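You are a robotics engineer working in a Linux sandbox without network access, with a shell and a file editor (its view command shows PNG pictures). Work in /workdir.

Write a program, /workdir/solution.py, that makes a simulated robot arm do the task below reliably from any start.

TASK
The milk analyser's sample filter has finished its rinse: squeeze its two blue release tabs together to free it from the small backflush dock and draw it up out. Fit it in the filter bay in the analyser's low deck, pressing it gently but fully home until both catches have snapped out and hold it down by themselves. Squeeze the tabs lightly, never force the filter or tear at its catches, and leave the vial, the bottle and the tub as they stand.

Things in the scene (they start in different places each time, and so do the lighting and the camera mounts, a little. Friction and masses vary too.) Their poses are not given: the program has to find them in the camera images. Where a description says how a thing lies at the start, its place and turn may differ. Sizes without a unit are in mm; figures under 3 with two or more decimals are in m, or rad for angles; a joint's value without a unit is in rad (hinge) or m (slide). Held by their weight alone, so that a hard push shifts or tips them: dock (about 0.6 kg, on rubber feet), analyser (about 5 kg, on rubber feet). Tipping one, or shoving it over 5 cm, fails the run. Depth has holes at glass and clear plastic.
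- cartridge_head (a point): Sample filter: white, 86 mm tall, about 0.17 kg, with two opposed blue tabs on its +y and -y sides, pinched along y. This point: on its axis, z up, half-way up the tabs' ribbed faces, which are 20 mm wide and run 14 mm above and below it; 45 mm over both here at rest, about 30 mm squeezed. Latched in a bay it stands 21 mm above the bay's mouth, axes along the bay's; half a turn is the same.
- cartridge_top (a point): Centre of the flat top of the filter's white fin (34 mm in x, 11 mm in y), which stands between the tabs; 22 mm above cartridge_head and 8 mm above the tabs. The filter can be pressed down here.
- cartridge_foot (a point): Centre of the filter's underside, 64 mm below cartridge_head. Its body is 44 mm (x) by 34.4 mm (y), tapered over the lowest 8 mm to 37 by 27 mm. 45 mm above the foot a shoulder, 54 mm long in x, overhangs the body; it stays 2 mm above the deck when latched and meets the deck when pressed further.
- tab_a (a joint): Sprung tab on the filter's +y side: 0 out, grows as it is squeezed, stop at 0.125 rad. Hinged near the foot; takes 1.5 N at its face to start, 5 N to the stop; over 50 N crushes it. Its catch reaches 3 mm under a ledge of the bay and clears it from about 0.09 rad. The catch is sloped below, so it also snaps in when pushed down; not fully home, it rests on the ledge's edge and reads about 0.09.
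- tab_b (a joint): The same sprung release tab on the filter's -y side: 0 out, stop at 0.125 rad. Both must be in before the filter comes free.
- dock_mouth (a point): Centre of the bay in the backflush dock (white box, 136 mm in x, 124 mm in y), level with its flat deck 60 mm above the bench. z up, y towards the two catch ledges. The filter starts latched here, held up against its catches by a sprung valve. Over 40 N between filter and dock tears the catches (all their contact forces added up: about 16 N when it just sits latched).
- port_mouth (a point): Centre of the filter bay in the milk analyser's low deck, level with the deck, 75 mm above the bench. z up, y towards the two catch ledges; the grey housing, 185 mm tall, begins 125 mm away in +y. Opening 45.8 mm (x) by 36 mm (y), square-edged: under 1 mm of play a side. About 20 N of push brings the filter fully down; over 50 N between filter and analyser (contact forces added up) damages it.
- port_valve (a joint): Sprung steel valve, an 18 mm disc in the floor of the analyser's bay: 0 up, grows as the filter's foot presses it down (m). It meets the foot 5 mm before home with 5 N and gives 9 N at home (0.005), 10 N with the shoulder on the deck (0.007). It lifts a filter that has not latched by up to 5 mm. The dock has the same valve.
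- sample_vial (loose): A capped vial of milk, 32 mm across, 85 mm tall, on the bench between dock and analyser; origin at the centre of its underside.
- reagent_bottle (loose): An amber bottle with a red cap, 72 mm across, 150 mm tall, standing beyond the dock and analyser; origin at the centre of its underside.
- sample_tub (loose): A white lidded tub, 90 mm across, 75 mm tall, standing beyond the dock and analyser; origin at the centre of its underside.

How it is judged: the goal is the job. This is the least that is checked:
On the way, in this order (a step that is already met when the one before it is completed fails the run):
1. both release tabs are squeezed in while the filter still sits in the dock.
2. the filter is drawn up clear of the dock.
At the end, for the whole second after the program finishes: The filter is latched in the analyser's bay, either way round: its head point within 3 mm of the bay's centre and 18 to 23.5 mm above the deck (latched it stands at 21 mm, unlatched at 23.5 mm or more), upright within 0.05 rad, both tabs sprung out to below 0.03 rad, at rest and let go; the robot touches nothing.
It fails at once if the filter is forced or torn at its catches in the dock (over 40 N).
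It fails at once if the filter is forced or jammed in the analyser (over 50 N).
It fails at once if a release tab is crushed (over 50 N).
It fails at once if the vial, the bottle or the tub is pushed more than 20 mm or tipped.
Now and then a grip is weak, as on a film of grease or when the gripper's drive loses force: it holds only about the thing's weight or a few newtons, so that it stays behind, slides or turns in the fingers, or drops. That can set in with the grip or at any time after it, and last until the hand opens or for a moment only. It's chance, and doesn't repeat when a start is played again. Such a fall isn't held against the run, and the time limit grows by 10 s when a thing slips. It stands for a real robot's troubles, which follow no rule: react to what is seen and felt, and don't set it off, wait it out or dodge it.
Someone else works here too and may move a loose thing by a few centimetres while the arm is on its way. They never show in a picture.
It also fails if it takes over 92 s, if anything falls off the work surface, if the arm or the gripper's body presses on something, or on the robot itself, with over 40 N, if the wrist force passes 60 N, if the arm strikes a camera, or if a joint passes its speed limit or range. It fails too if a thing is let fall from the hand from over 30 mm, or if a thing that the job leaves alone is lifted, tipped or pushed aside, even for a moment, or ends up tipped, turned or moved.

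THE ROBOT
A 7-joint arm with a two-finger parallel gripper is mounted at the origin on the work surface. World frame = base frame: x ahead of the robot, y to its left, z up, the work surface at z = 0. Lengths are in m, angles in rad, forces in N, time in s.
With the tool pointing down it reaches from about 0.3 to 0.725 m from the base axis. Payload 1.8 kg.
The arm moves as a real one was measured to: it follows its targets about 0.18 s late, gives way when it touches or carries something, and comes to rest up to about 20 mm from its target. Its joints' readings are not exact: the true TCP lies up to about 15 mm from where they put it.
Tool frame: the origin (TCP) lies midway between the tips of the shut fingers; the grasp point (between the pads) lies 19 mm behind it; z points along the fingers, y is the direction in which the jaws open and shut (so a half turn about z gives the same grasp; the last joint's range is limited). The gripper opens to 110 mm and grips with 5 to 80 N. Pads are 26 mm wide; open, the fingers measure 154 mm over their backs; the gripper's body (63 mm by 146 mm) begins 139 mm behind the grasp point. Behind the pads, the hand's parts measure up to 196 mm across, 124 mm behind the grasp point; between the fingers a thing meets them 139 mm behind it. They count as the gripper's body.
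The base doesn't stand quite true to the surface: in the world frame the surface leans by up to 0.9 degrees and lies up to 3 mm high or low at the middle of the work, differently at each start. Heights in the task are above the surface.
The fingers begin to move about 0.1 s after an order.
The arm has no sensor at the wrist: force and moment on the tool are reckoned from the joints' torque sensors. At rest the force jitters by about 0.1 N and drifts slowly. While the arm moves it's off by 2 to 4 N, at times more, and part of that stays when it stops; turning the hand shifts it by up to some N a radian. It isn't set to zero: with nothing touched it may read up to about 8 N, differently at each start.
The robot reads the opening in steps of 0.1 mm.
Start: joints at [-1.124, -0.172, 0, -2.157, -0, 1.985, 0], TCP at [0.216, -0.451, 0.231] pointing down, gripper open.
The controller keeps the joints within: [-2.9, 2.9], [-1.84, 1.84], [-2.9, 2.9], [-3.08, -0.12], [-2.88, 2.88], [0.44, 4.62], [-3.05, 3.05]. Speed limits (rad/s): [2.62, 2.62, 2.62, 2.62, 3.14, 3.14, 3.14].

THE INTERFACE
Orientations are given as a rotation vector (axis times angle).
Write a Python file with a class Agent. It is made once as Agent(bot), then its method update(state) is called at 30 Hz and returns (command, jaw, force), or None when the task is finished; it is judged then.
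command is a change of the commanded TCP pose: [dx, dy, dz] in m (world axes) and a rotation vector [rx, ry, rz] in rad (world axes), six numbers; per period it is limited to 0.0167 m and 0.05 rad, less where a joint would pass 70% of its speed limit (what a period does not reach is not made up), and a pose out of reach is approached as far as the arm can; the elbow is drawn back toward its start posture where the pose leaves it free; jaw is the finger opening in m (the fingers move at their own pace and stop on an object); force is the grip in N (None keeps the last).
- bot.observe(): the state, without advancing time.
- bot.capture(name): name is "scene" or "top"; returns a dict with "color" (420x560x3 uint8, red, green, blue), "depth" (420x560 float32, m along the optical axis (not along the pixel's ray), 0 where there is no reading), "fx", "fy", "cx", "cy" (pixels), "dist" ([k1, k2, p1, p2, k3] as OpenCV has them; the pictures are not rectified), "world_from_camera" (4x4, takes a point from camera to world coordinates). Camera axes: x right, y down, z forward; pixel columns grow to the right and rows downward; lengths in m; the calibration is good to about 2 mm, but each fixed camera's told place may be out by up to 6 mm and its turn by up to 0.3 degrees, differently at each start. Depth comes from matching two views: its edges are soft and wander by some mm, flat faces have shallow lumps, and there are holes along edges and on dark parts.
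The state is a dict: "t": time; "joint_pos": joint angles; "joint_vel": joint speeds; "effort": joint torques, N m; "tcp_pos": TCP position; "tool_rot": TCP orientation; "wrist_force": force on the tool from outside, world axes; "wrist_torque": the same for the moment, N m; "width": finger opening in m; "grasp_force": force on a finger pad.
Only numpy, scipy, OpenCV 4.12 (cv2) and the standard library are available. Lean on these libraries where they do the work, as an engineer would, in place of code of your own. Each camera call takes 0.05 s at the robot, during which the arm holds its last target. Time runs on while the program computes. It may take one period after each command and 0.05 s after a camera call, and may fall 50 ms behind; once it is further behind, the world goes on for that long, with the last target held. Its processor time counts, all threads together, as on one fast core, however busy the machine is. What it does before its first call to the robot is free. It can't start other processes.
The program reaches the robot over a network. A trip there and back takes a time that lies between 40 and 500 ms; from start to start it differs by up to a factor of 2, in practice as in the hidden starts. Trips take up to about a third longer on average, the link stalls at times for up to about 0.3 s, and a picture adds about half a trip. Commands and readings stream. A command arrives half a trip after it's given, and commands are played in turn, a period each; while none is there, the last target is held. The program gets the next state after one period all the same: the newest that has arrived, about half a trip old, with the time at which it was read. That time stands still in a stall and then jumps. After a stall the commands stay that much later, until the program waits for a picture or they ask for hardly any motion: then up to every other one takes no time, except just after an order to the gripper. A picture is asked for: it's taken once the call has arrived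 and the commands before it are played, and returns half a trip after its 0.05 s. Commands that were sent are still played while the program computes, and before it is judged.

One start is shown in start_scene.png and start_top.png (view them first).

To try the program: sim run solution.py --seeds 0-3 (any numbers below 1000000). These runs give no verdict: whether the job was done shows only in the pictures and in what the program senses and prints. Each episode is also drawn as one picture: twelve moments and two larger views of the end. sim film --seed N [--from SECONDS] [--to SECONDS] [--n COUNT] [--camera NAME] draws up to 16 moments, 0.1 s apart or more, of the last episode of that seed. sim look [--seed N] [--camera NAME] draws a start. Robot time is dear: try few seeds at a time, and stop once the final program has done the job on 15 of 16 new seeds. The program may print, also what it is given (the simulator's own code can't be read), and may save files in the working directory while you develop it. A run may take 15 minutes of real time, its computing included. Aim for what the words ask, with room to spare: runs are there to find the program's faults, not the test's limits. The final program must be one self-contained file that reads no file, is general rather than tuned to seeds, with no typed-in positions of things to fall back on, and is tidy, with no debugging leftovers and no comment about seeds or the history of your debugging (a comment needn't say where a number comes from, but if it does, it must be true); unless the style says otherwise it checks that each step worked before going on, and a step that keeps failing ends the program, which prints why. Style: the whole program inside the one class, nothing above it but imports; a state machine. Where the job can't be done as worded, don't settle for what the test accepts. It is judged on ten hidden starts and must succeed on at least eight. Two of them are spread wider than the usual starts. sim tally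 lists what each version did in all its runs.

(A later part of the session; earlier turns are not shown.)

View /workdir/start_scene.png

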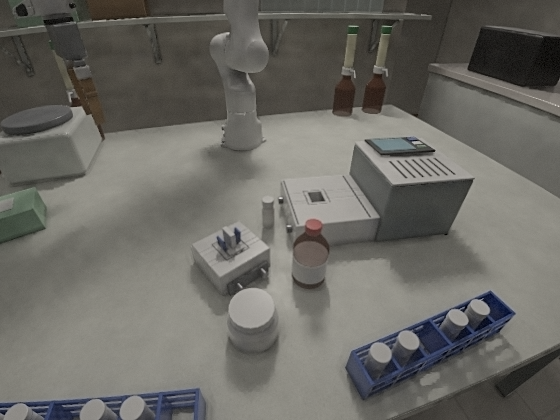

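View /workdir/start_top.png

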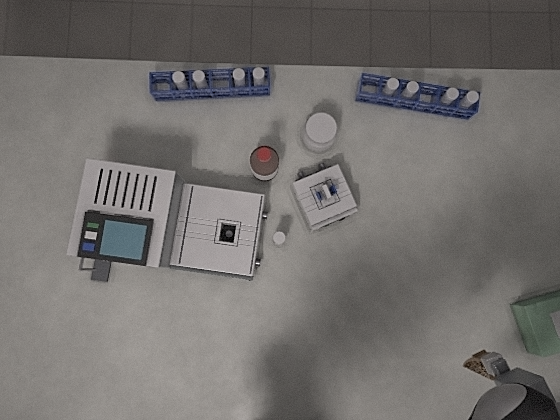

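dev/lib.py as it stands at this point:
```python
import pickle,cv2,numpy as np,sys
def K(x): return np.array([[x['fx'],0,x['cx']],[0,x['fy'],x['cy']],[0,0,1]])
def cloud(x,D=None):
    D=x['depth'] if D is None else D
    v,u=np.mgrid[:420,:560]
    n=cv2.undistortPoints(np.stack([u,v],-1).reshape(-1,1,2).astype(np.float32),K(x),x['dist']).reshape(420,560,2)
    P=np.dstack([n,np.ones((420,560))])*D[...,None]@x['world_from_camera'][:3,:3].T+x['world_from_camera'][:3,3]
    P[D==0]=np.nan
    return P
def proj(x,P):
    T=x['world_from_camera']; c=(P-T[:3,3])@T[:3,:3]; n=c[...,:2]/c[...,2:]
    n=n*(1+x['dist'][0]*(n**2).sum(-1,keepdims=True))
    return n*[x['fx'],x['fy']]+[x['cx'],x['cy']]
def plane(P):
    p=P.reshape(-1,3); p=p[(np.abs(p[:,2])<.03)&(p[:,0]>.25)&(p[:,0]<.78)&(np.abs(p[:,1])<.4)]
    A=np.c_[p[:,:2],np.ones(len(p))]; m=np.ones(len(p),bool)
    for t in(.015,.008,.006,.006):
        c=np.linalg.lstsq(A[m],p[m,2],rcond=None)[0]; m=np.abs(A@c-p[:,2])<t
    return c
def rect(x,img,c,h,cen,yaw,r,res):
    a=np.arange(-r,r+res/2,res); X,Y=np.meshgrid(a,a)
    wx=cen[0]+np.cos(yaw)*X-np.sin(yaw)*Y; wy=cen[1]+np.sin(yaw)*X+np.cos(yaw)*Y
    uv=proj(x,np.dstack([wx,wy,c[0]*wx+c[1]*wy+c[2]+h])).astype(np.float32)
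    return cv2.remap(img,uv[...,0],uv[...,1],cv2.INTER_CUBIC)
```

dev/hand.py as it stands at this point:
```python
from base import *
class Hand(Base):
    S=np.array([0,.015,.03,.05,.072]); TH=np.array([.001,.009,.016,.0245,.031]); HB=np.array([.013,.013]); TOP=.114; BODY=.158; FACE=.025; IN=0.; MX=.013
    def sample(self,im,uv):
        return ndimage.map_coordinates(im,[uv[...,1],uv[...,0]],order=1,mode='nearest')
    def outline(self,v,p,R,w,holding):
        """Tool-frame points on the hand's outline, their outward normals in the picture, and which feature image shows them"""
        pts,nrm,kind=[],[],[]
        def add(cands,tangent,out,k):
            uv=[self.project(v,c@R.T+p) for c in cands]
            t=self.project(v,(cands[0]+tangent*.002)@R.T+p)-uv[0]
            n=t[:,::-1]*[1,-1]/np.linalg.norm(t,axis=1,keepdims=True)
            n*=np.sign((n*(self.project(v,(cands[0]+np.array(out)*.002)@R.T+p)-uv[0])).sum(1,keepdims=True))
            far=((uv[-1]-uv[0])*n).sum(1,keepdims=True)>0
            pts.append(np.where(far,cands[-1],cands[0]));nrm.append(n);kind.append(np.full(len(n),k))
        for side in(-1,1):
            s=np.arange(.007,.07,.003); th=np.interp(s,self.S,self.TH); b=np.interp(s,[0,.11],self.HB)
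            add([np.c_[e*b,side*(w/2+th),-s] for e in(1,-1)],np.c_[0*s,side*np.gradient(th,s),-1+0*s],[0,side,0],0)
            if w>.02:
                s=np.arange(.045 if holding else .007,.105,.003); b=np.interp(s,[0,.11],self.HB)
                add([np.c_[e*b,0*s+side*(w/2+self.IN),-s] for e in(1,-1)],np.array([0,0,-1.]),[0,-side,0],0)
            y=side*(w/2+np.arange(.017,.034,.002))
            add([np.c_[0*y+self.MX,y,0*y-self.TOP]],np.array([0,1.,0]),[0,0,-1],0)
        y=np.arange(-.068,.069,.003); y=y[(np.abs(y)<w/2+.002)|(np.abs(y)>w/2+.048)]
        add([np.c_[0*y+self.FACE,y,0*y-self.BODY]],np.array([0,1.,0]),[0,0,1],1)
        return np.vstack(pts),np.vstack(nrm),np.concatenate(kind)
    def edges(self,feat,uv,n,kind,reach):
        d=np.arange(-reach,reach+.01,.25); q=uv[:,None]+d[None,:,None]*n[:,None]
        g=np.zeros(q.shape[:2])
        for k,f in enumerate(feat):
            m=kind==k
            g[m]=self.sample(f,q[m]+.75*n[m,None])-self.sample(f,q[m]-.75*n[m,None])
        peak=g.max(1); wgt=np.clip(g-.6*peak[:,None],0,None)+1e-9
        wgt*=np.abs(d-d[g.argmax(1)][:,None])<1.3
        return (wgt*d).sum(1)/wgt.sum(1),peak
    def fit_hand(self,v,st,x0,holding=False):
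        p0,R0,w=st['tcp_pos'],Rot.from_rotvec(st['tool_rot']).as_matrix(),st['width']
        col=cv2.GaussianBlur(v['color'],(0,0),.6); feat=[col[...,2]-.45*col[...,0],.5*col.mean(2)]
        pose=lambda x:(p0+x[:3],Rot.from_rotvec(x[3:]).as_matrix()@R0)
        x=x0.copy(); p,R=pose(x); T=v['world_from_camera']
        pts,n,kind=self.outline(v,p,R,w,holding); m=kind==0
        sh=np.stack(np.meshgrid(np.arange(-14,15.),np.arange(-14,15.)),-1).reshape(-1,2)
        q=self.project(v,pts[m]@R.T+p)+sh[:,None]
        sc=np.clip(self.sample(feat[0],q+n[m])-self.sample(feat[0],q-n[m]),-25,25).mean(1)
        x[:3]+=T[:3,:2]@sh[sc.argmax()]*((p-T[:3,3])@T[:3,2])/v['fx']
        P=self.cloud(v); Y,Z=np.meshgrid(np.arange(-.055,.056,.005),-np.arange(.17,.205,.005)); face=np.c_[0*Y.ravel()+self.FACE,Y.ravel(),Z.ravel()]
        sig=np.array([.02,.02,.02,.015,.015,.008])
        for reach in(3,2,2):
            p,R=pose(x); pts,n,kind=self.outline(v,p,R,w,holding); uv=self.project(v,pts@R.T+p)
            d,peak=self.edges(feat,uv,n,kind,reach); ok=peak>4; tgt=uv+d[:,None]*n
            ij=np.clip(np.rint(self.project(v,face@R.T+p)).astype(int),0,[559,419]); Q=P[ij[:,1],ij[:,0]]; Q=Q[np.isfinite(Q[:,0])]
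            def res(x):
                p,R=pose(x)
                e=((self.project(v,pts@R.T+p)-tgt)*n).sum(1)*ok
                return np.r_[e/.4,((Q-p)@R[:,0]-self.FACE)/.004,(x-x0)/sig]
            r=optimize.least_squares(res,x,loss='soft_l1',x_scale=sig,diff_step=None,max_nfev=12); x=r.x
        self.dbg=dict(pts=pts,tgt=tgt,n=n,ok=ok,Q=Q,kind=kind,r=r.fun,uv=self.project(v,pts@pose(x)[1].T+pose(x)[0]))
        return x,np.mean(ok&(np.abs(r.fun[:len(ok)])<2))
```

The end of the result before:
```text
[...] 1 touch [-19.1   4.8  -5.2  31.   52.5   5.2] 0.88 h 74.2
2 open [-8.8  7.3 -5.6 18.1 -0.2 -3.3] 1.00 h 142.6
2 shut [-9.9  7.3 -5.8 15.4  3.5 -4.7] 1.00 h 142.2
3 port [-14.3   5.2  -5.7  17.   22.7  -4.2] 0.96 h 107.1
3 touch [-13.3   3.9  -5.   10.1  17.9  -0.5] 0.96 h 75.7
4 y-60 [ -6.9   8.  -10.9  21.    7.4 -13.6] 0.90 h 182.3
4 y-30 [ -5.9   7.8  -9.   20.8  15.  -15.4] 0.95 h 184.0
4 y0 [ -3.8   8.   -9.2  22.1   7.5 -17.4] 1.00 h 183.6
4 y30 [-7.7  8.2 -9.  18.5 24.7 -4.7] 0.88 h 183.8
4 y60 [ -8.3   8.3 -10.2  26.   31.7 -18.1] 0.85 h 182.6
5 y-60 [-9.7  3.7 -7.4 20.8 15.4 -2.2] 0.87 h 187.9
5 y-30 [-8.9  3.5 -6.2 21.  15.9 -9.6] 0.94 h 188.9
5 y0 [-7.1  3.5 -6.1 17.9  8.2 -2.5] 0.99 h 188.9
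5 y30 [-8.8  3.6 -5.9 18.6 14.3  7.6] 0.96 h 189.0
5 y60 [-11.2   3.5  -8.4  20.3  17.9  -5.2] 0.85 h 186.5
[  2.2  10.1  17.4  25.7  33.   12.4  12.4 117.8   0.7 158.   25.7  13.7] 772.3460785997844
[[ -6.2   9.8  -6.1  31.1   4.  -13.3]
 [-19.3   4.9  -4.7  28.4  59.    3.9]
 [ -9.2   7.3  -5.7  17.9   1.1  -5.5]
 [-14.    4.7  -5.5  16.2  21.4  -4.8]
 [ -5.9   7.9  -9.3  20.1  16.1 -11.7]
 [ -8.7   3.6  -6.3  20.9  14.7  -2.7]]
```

```bash
cd /workdir; cat >> dev/a3.py <<'E'
ims=[];i2=[]
for j in (0,3,7,8,12,16):
    f,k,v,st,c=data[j]; x,D=X[j]
    u0=D['uv'].mean(0).astype(int)-[45,50]; Z=7
    im=cv2.resize(np.clip(v['color'][u0[1]:u0[1]+100,u0[0]:u0[0]+90,::-1]*1.4,0,255).astype(np.uint8),None,fx=Z,fy=Z,interpolation=cv2.INTER_CUBIC)
    for a,b in zip(D['uv'],D['tgt']):
        cv2.circle(im,tuple(((a-u0+.5)*Z).astype(int)),1,(0,255,0),-1);cv2.circle(im,tuple(((b-u0+.5)*Z).astype(int)),1,(0,0,255),-1)
    ims.append(im)
cv2.imwrite('pics/v.png',np.vstack([np.hstack(ims[:3]),np.hstack(ims[3:])]))
E
python3 dev/a3.py >/dev/null
```

View /workdir/pics/v.png

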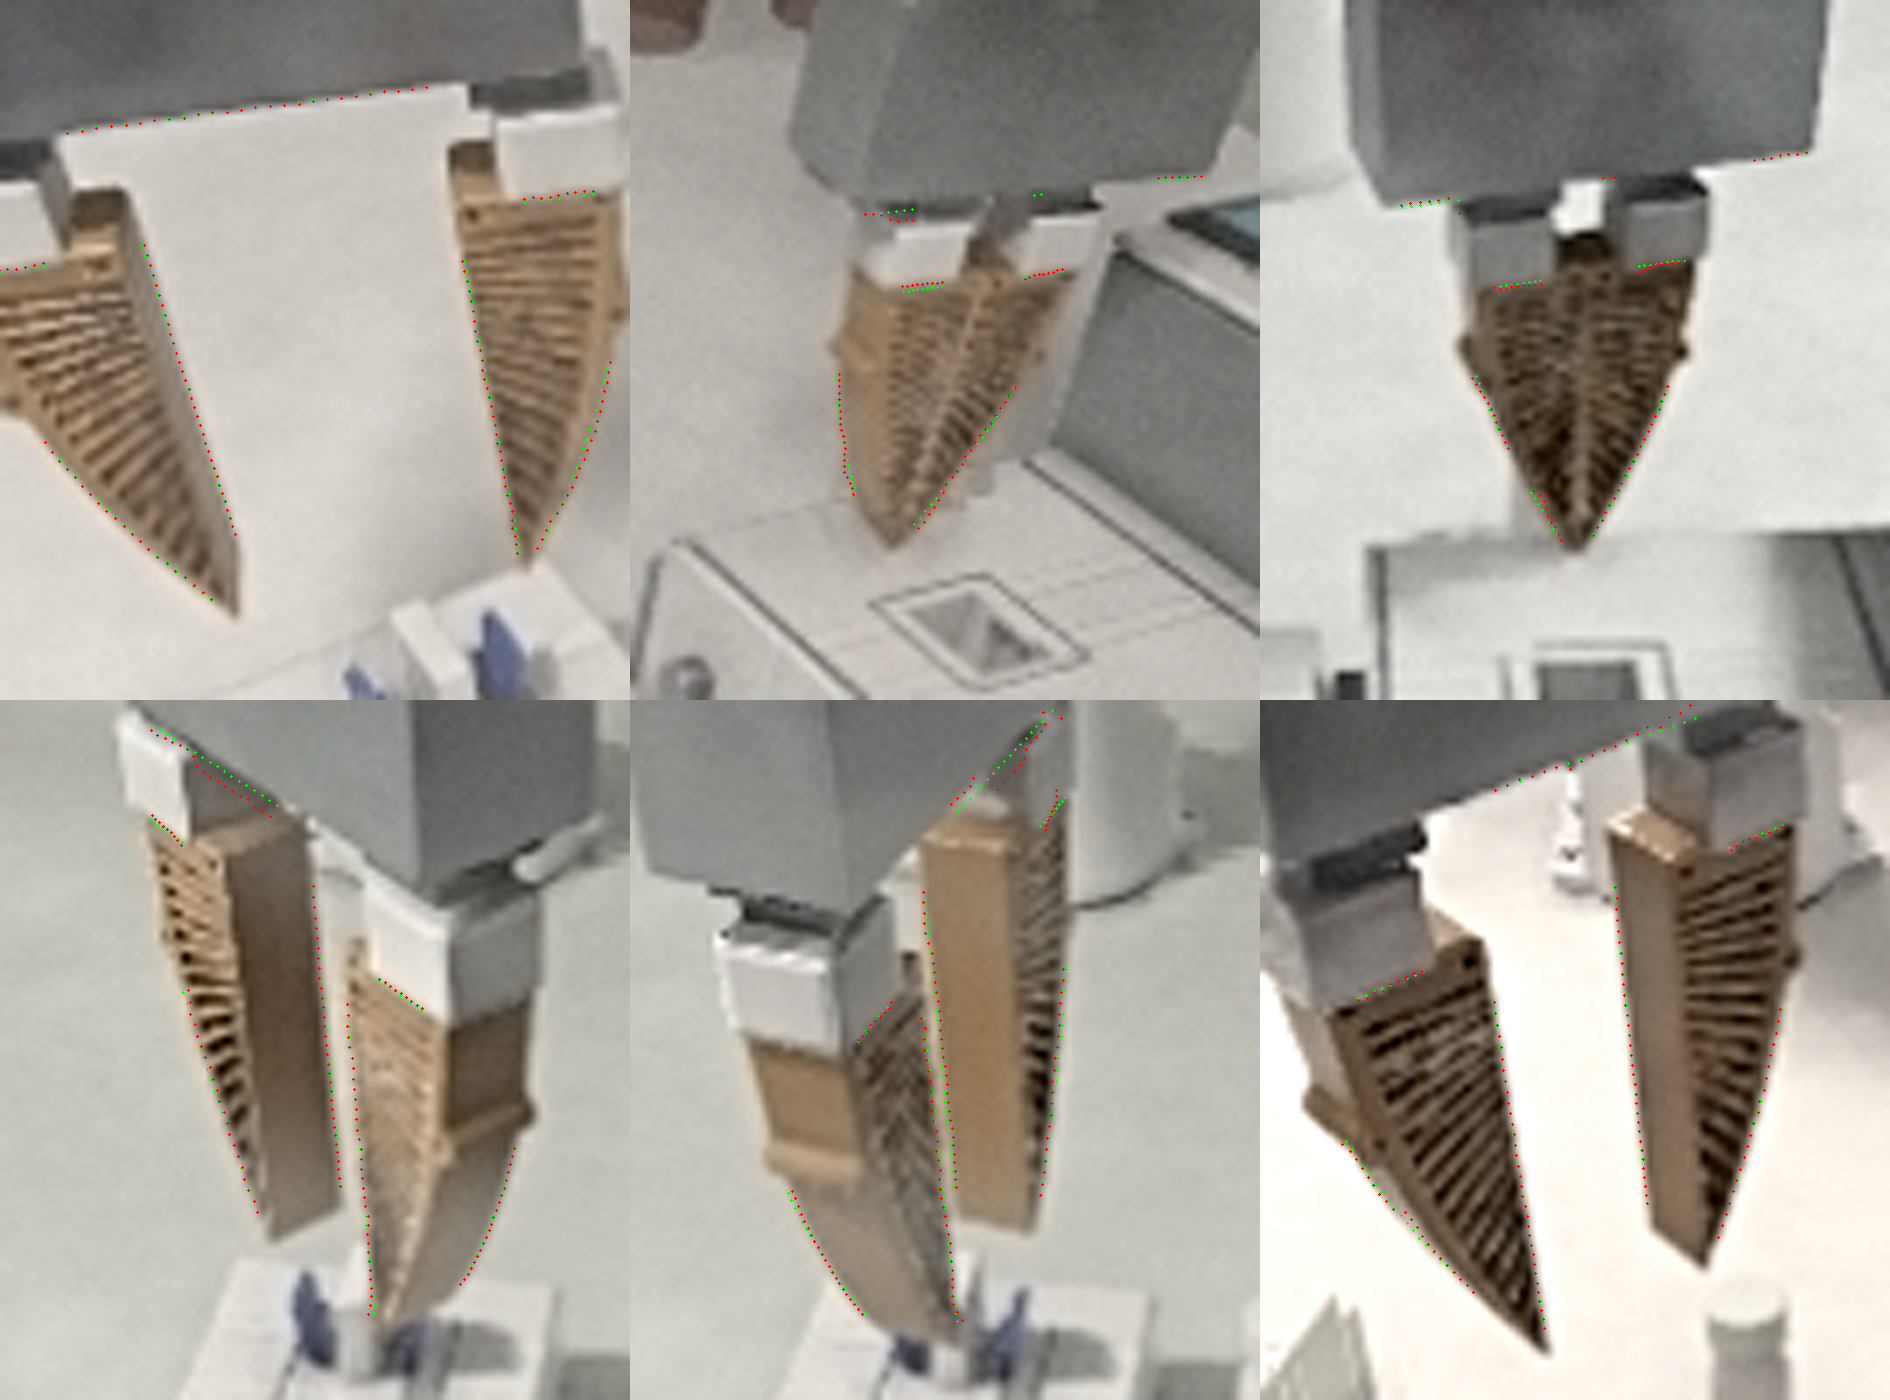

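```bash
cd /workdir; python3 - <<'E'
s=open('dev/hand.py').read()
s=s.replace("y=np.arange(-.068,.069,.003); y=y[(np.abs(y)<w/2+.002)|(np.abs(y)>w/2+.048)]","""y=np.arange(-.068,.069,.003); eye=(v['world_from_camera'][:3,3]-p)@R
        behind=np.abs(y[:,None]-np.array([.01,.025,.04])*eye[1]/eye[0]); y=y[((behind<w/2+.004)|(behind>w/2+.046)).all(1)]""")
s=s.replace("S=np.array([0,.015,.03,.05,.072]); TH=np.array([.001,.009,.016,.0245,.031]); HB=np.array([.013,.013]); TOP=.114; BODY=.158; FACE=.025; IN=0.; MX=.013","S=np.array([0,.015,.03,.05,.072]); TH=np.array([.002,.010,.0173,.0256,.033]); HB=np.array([.0126,.0126]); TOP=.1178; BODY=.158; FACE=.025; IN=0.0006; MX=.014")
open('dev/hand.py','w').write(s)
s=open('dev/a3.py').read()
s=s[:s.index('ims=[];i2')]+'''
for (f,k,v,st,c) in data:
    x=r.x[12+6*f:18+6*f];p=st['tcp_pos']+x[:3];R=Rot.from_rotvec(x[3:]).as_matrix()@Rot.from_rotvec(st['tool_rot']).as_matrix()
    P=H.cloud(v);o=[]
    for side in(-1,1):
      for s0,s1 in((.04,.07),(.07,.11)):
        s,a=[m.ravel() for m in np.meshgrid(np.arange(s0,s1,.003),[.35,.5,.65])]
        pts=np.c_[0*s+.013,side*(st['width']/2+a*np.interp(s,H.S,H.TH)),-s]
        ij=np.rint(H.project(v,pts@R.T+p)).astype(int);o.append(np.nanmedian((P[ij[:,1],ij[:,0]]-p)@R[:,0]))
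    for y0 in(-.05,-.015,.02):
        y,s=[m.ravel() for m in np.meshgrid(np.arange(y0,y0+.03,.003),np.arange(.175,.21,.003))]
        ij=np.rint(H.project(v,np.c_[0*s+.025,y,-s]@R.T+p)).astype(int);o.append(np.nanmedian((P[ij[:,1],ij[:,0]]-p)@R[:,0]))
    print(f,k,np.array(o)*1e3)
'''
open('dev/a3.py','w').write(s)
E
python3 dev/a3.py | tail -44
```

```text
0 open [ -6.6   9.6  -6.1  30.5   9.2 -15.1] 0.99 h 135.7
0 shut [-6.   9.4 -5.7 22.2  7.1  4.3] 1.00 h 135.8
1 port [-16.    1.6  -2.8   2.2  50.   -1.6] 0.92 h 102.0
1 touch [-15.    0.7  -3.1  -0.3  36.3   2.7] 0.99 h 76.2
2 open [-9.   7.3 -5.4 18.   4.8 -3.1] 1.00 h 142.8
2 shut [-9.9  7.3 -5.6 15.5  7.5 -5. ] 1.00 h 142.4
3 port [-14.1   5.   -5.5  15.5  25.9  -4.6] 0.99 h 107.3
3 touch [-13.6   3.9  -4.9  12.2  23.6  -0.1] 0.97 h 75.8
4 y-60 [ -5.5   7.9  -9.3  21.    7.  -11.3] 0.95 h 183.8
4 y-30 [ -6.2   7.8  -8.8  20.9  21.4 -10.1] 0.98 h 184.2
4 y0 [ -3.9   7.9  -8.9  21.9  12.2 -16.7] 0.99 h 183.9
4 y30 [-8.1  8.2 -8.7 18.7 31.2 -9.6] 0.91 h 184.1
4 y60 [ -7.8   8.3  -8.5  28.2  41.1 -21. ] 0.97 h 184.2
5 y-60 [-8.5  3.6 -5.7 19.2 19.4 -0.3] 0.94 h 189.5
5 y-30 [-9.   3.6 -6.  22.  20.7 -5. ] 0.97 h 189.2
5 y0 [-7.2  3.4 -5.9 17.9 13.  -2.3] 0.99 h 189.1
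5 y30 [-9.2  3.5 -5.8 17.7 21.1  2.7] 0.99 h 189.1
5 y60 [-9.1  3.6 -6.1 24.5 21.6 -5.6] 0.95 h 188.8
Traceback (most recent call last):
  File "/workdir/dev/a3.py", line 29, in <module>
    r=optimize.least_squares(res,np.r_[a0,np.concatenate(x0)],loss='soft_l1',x_scale=.01,max_nfev=10);setp(r.x[:12]);print(getp()*1e3,r.cost)
  File "/workdir/dev/a3.py", line 25, in res
    out+=[((H.project(v,pts@R.T+p)-D['tgt'])*D['n']).sum(1)*D['ok']/.4,((D['Q']-p)@R[:,0]-H.FACE)/.004,x[3:]/.02]
            ~~~~~~~~~~~~~~~~~~~~~~^~~~~~~~~
ValueError: operands could not be broadcast together with shapes (140,2) (141,2)
```

```bash
cd /workdir; sed -i "s/eye=(v\['world_from_camera'\]\[:3,3\]-p)@R/eye=v['eye']/; s/^        col=cv2.GaussianBlur/        v['eye']=(v['world_from_camera'][:3,3]-p0)@R0\n&/" dev/hand.py; python3 dev/a3.py | tail -25
```

```text
[  1.2   9.1  16.5  24.9  32.3  12.4  12.4 119.2   0.6 158.7  23.8  13.6] 602.0934869016178
[[ -5.2   9.9  -6.7  30.9   8.2 -13.3]
 [-13.8   0.1  -4.    4.7  39.7  -0.2]
 [ -7.6   7.3  -6.4  18.1   2.2  -5.6]
 [-12.1   4.   -6.1  14.4  21.8  -2.5]
 [ -4.4   7.8  -9.7  19.9  19.9 -10.4]
 [ -7.1   3.5  -6.7  20.9  18.2  -2.6]]
0 open [ 7.7  9.7  7.6  9.6 22.9 23.6 24.9]
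0 shut [ 9.3  9.6  8.1  9.8 23.1 23.8 24.7]
1 port [ 7.5 11.4 12.5 12.6 24.3 25.8 24.3]
1 touch [ 9.4 11.2 13.6 13.  24.  23.1 23.9]
2 open [ 6.8  8.8  8.1  8.5 24.2 24.1 24.2]
2 shut [ 7.6  8.6  7.4  9.3 23.7 23.8 23.8]
3 port [ 6.7 11.1 10.1 11.1 24.5 23.5 23.2]
3 touch [ 7.1 11.1 10.9 11.2 23.8 23.6 24.5]
4 y-60 [11.5 12.   8.5 12.4 24.1 23.7 22.8]
4 y-30 [10.7 11.3  8.4 11.7 23.5 23.8 23.7]
4 y0 [10.2 11.3 10.5 11.  23.7 24.2 23.6]
4 y30 [ 9.4 10.4 11.6 12.4 24.6 24.1 23.8]
4 y60 [ 8.5 11.4 11.6 12.  24.7 24.3 24.2]
5 y-60 [11.  11.5  8.1  9.7 24.4 24.2 23.9]
5 y-30 [ 9.7 10.5  7.1  9.3 24.  23.8 24.1]
5 y0 [ 9.4 10.8  7.6  9.5 23.9 23.6 23.9]
5 y30 [ 7.7 10.1 11.8 11.2 24.  23.7 23.9]
5 y60 [10.  11.5 10.8 11.8 24.3 23.4 23.6]
```

```bash
cd /workdir; cat > dev/bay.py <<'E'
from hand import *
class Bay(Hand):
    DECK={'dock':.06,'port':.075}
    # (axis across the mark, its place, half its length, kind: 0 dark line, 1 dark inside, 2 either)
    FRAME=[(0,.0305,.026,0),(0,-.0305,.026,0),(1,.028,.028,0),(1,-.028,.028,0)]
    MARKS={'dock':FRAME+[(0,.058,.055,2),(0,-.058,.055,2),(1,.062,.05,2),(1,-.062,.05,2)],
           'port':FRAME+[(0,.0229,.015,1),(0,-.0229,.015,1),(1,.018,.02,1),(1,-.018,.02,1),(1,-.069,.085,0),(1,.103,.085,0)]}
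    def locate(self,v,c,name,guess,span,turn):
        res,half=.001,.14+span
        a=np.arange(-half,half,res); X,Y=np.meshgrid(a+guess[0],a+guess[1],indexing='ij')
        uv=self.project(v,np.dstack([X,Y,c[0]*X+c[1]*Y+c[2]+self.DECK[name]])).astype(np.float32)
        im=np.log(np.maximum(cv2.remap(v['grey'],uv,None,cv2.INTER_CUBIC),0)+10)
        def marks(n):
            q,kind=[],[]
            for ax,at,hl,k in self.MARKS[name]:
                p=np.c_[np.full(n,at),np.linspace(-hl,hl,n)]; d=np.array([np.sign(at)*(.003 if k==0 else .0015),0])
                q.append(np.array([p-d,p,p+d])[...,::1-2*ax]); kind+=[k]*n
            return np.concatenate(q,1),np.array(kind)
        def place(q,yaw): return (q@np.array([[np.cos(yaw),np.sin(yaw)],[-np.sin(yaw),np.cos(yaw)]])+half)/res
        def response(s,kind):
            i,m,o=s
            r=np.where(kind==0,np.minimum(i,o)-m,np.where(kind==1,o-i,.5*np.abs(o-i)))
            return np.sqrt(np.clip(r,0,.15)+.01).mean(-1)
        q,kind=marks(7); g=np.arange(-int(span/res),int(span/res)+1,2); sh=np.stack(np.meshgrid(g,g),-1).reshape(-1,2); best=(-1,)
        for yaw in guess[2]+np.arange(-turn,turn+1e-6,.04):
            ij=np.rint(place(q,yaw)).astype(int); sc=response(im.ravel()[(ij@[len(a),1])[:,None]+(sh@[len(a),1])[:,None]],kind)
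            if sc.max()>best[0]: best=(sc.max(),np.r_[sh[sc.argmax()],yaw*50])
        q,kind=marks(25)
        def cost(x):
            i,m,o=ndimage.map_coordinates(im,np.moveaxis(place(q,x[2]/50)+x[:2],-1,0),order=1)
            r=np.where(kind==0,(i+o)/2-m-.25*np.abs(o-i),np.where(kind==1,o-i,.5*np.abs(o-i)))
            return -np.arcsinh(np.maximum(r,0)/.05).mean()
        r=optimize.minimize(cost,best[1],method='Nelder-Mead',options=dict(initial_simplex=best[1]+np.vstack([np.zeros(3),np.eye(3)]),xatol=.03,fatol=1e-4))
        self.cost=cost
        return np.r_[guess[:2]+r.x[:2]*res,r.x[2]/50],-r.fun
E
cat > dev/a5.py <<'E'
from bay import *
import glob,time
np.set_printoptions(precision=1,suppress=True,linewidth=200)
B=Bay();ims=[]
for f in sorted(glob.glob('data/[ge]*')):
    d=pickle.load(open(f,'rb')); st=d['caps']['start'] if 'caps' in d else d
    top,sc=B.merge(st['top']),B.merge(st['scene']); co,c=B.coarse(top); cs=B.plane(B.cloud(sc)); row=[]
    for name,g in zip(('dock','port'),co):
        t=time.time();a,qa=B.locate(top,c,name,np.r_[g[:2],0],.016,.72)
        b,qb=B.locate(sc,cs,name,a+[.02,-.02,.1],.06,.28)
        P=B.cloud(sc);R=np.hypot(P[...,0]-b[0],P[...,1]-b[1]);h=(P[...,2]-P[...,:2]@cs[:2]-cs[2]);h=h[(R>.038)&(R<.052)&(abs(h-B.DECK[name])<.006)]
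        print(f[5:],name,a*1e3,'%.2f %.2f'%(qa,qb),(a[:2]-g[:2])*1e3,(b-a)*1e3,'h %.1f'%(np.median(h)*1e3),'t %.2f'%(time.time()-t))
        from lib import rect
        row+=[rect(top,top['color'],c,B.DECK[name],a,a[2],.12,.0005),rect(sc,sc['color'],cs,B.DECK[name],b,b[2],.12,.0005)]
        if 'caps' in d and 'open' in d['caps']:
            for k in('open','shut','port','touch'):
                b2,q=B.locate(B.merge(d['caps'][k]['scene']),cs,name,b,.06,.28);print('    ',k,(b2-b)*1e3,'%.2f'%q)
    ims.append(np.hstack(row))
m=np.mean(ims,0); cv2.imwrite('pics/v.png',np.clip(m[...,::-1]*1.3,0,255).astype(np.uint8))
g=m.mean(2)
for nm,i in(('dock',0),('port',2)):
    im=g[:,481*i:481*(i+1)]
    for ax,pr in(('x',im[np.r_[195:215,265:285] if i==0 else np.r_[215:265]].mean(0)),('y',im[:,np.r_[185:200,280:295] if i==0 else np.r_[200:280]].mean(1))):
        from scipy.signal import find_peaks
        print(nm,ax,'lines',(find_peaks(-pr,prominence=5)[0]-240)/2,'edges',(find_peaks(abs(np.gradient(pr)),height=1.)[0]-240)/2)
E
python3 dev/a5.py
```

View /workdir/pics/v.png

```text
e1_123564.pkl dock [ 653.  -189.6  357.2] 1.18 0.90 [-17.   16.4] [  6.   -0.2 -16. ] h 60.9 t 0.17
     open [ 0.2 -0.2 19.6] 0.95
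     shut [ 0.  -0.1  1. ] 0.94
     port [-0.1 -0.1  3.4] 0.89
     touch [-0.1 -0.1  2. ] 0.89
e1_123564.pkl port [587.4 299.5 140.1] 2.89 1.57 [1.4 1.5] [ 1.4 -3.7 -3. ] h 74.9 t 0.29
     open [-0.  -0.  -1.2] 1.56
     shut [ 0.  -0.  -0.8] 1.55
     port [ 0.  -0.  -0.5] 1.56
     touch [ 0.1 -0.1 -0.2] 1.56
e1_124709.pkl dock [ 593.3 -135.5 -228.9] 1.16 1.00 [13.3 16.5] [-19.2   1.   -7. ] h 59.3 t 0.16
     open [ 0.1 -0.2 10.4] 1.00
     shut [-0.  -0.2 11.9] 1.02
     port [-0.1 -0.   0.3] 1.10
     touch [-0.1 -0.2  8.8] 1.09
e1_124709.pkl port [ 594.4   36.3 -200.8] 2.95 2.05 [4.4 0.3] [-6.8 -1.8 -0.7] h 74.2 t 0.23
     open [ 26.7 -17.3  -0.4] 2.13
     shut [ 26.7 -17.3  -0.6] 2.14
     port [ 26.7 -17.3   0.2] 2.13
     touch [ 26.8 -17.4   0.3] 2.09
e2_123207.pkl dock [ 528.5 -105.4 -319.9] 2.20 0.78 [ 2.5 16.6] [ 30.5 -12.4  -8.7] h 59.7 t 0.15
e2_123207.pkl port [ 476.   176.8 -189. ] 3.16 1.70 [-2.   2.8] [ 3.7 -3.8  1.8] h 74.0 t 0.19
e2_124613.pkl dock [ 461.2 -288.9 -471. ] 1.95 0.87 [ 7.2 19.1] [ 4.1 -2.7  4.4] h 59.4 t 0.15
e2_124613.pkl port [622.2 133.5 150. ] 3.03 2.06 [4.2 1.5] [ 4.4 -3.1 -1.7] h 74.7 t 0.29
g0.pkl dock [ 441.4 -384.3   85. ] 1.26 0.77 [-0.6 11.7] [  2.   18.4 -18.5] h 60.1 t 0.21
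g0.pkl port [578.1  79.7   9.2] 3.16 1.81 [2.1 1.7] [0.2 2.6 1.2] h 74.2 t 0.25
g1.pkl dock [ 602.2 -325.3 -232.7] 1.06 1.21 [-1.8 12.7] [ 4.6  8.  34.5] h 60.7 t 0.22
g1.pkl port [564.7 110.2   3.7] 3.06 2.05 [4.7 0.2] [ 0.1 -1.6 10. ] h 74.4 t 0.24
dock x lines [-86.  -73.5 -60.  -52.5 -42.  -29.    1.   29.5  36.5  46.5  60.  101. ] edges [-88.5 -84.5 -75.5 -71.  -67.  -61.5 -58.  -54.  -50.5 -44.  -40.5 -31.  -27.5 -24.  -17.5 -11.   -6.    8.   12.   18.   25.   28.   31.   35.   38.5  44.5  48.   54.   58.   61.5  69.5  83.  103. ]
dock y lines [-64.5 -54.5 -28.  -17.5 -10.   17.5  28.   38.5  64.5  71.5  83. ] edges [-68.  -62.  -57.5 -50.5 -47.  -29.5 -26.  -19.5 -16.  -12.5  -7.   -3.   16.   19.5  22.5  26.5  30.   37.   40.5  57.   62.   65.5  69.5  75.   81.   95.  102. ]
port x lines [-112.5  -98.   -84.5  -30.   -19.    10.    20.    29.5   43.5  107.5] edges [-114.5 -109.5 -106.   -99.5  -95.5  -91.5  -34.5  -31.5  -28.   -22.5  -13.    -8.    -0.5    2.5    7.    12.    15.5   19.    22.5   28.    31.    34.   100.5  104.5  109.   117.5]
port y lines [-82.5 -68.5 -40.  -27.5 -15.    6.5  28.   95.  102.5] edges [-105.   -80.   -75.   -70.5  -67.   -63.   -33.   -29.   -26.   -21.   -17.5  -13.5   -1.     1.     3.    12.    18.    22.    26.5   30.    33.    70.    96.5  100.5  104.5  108. ]
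```

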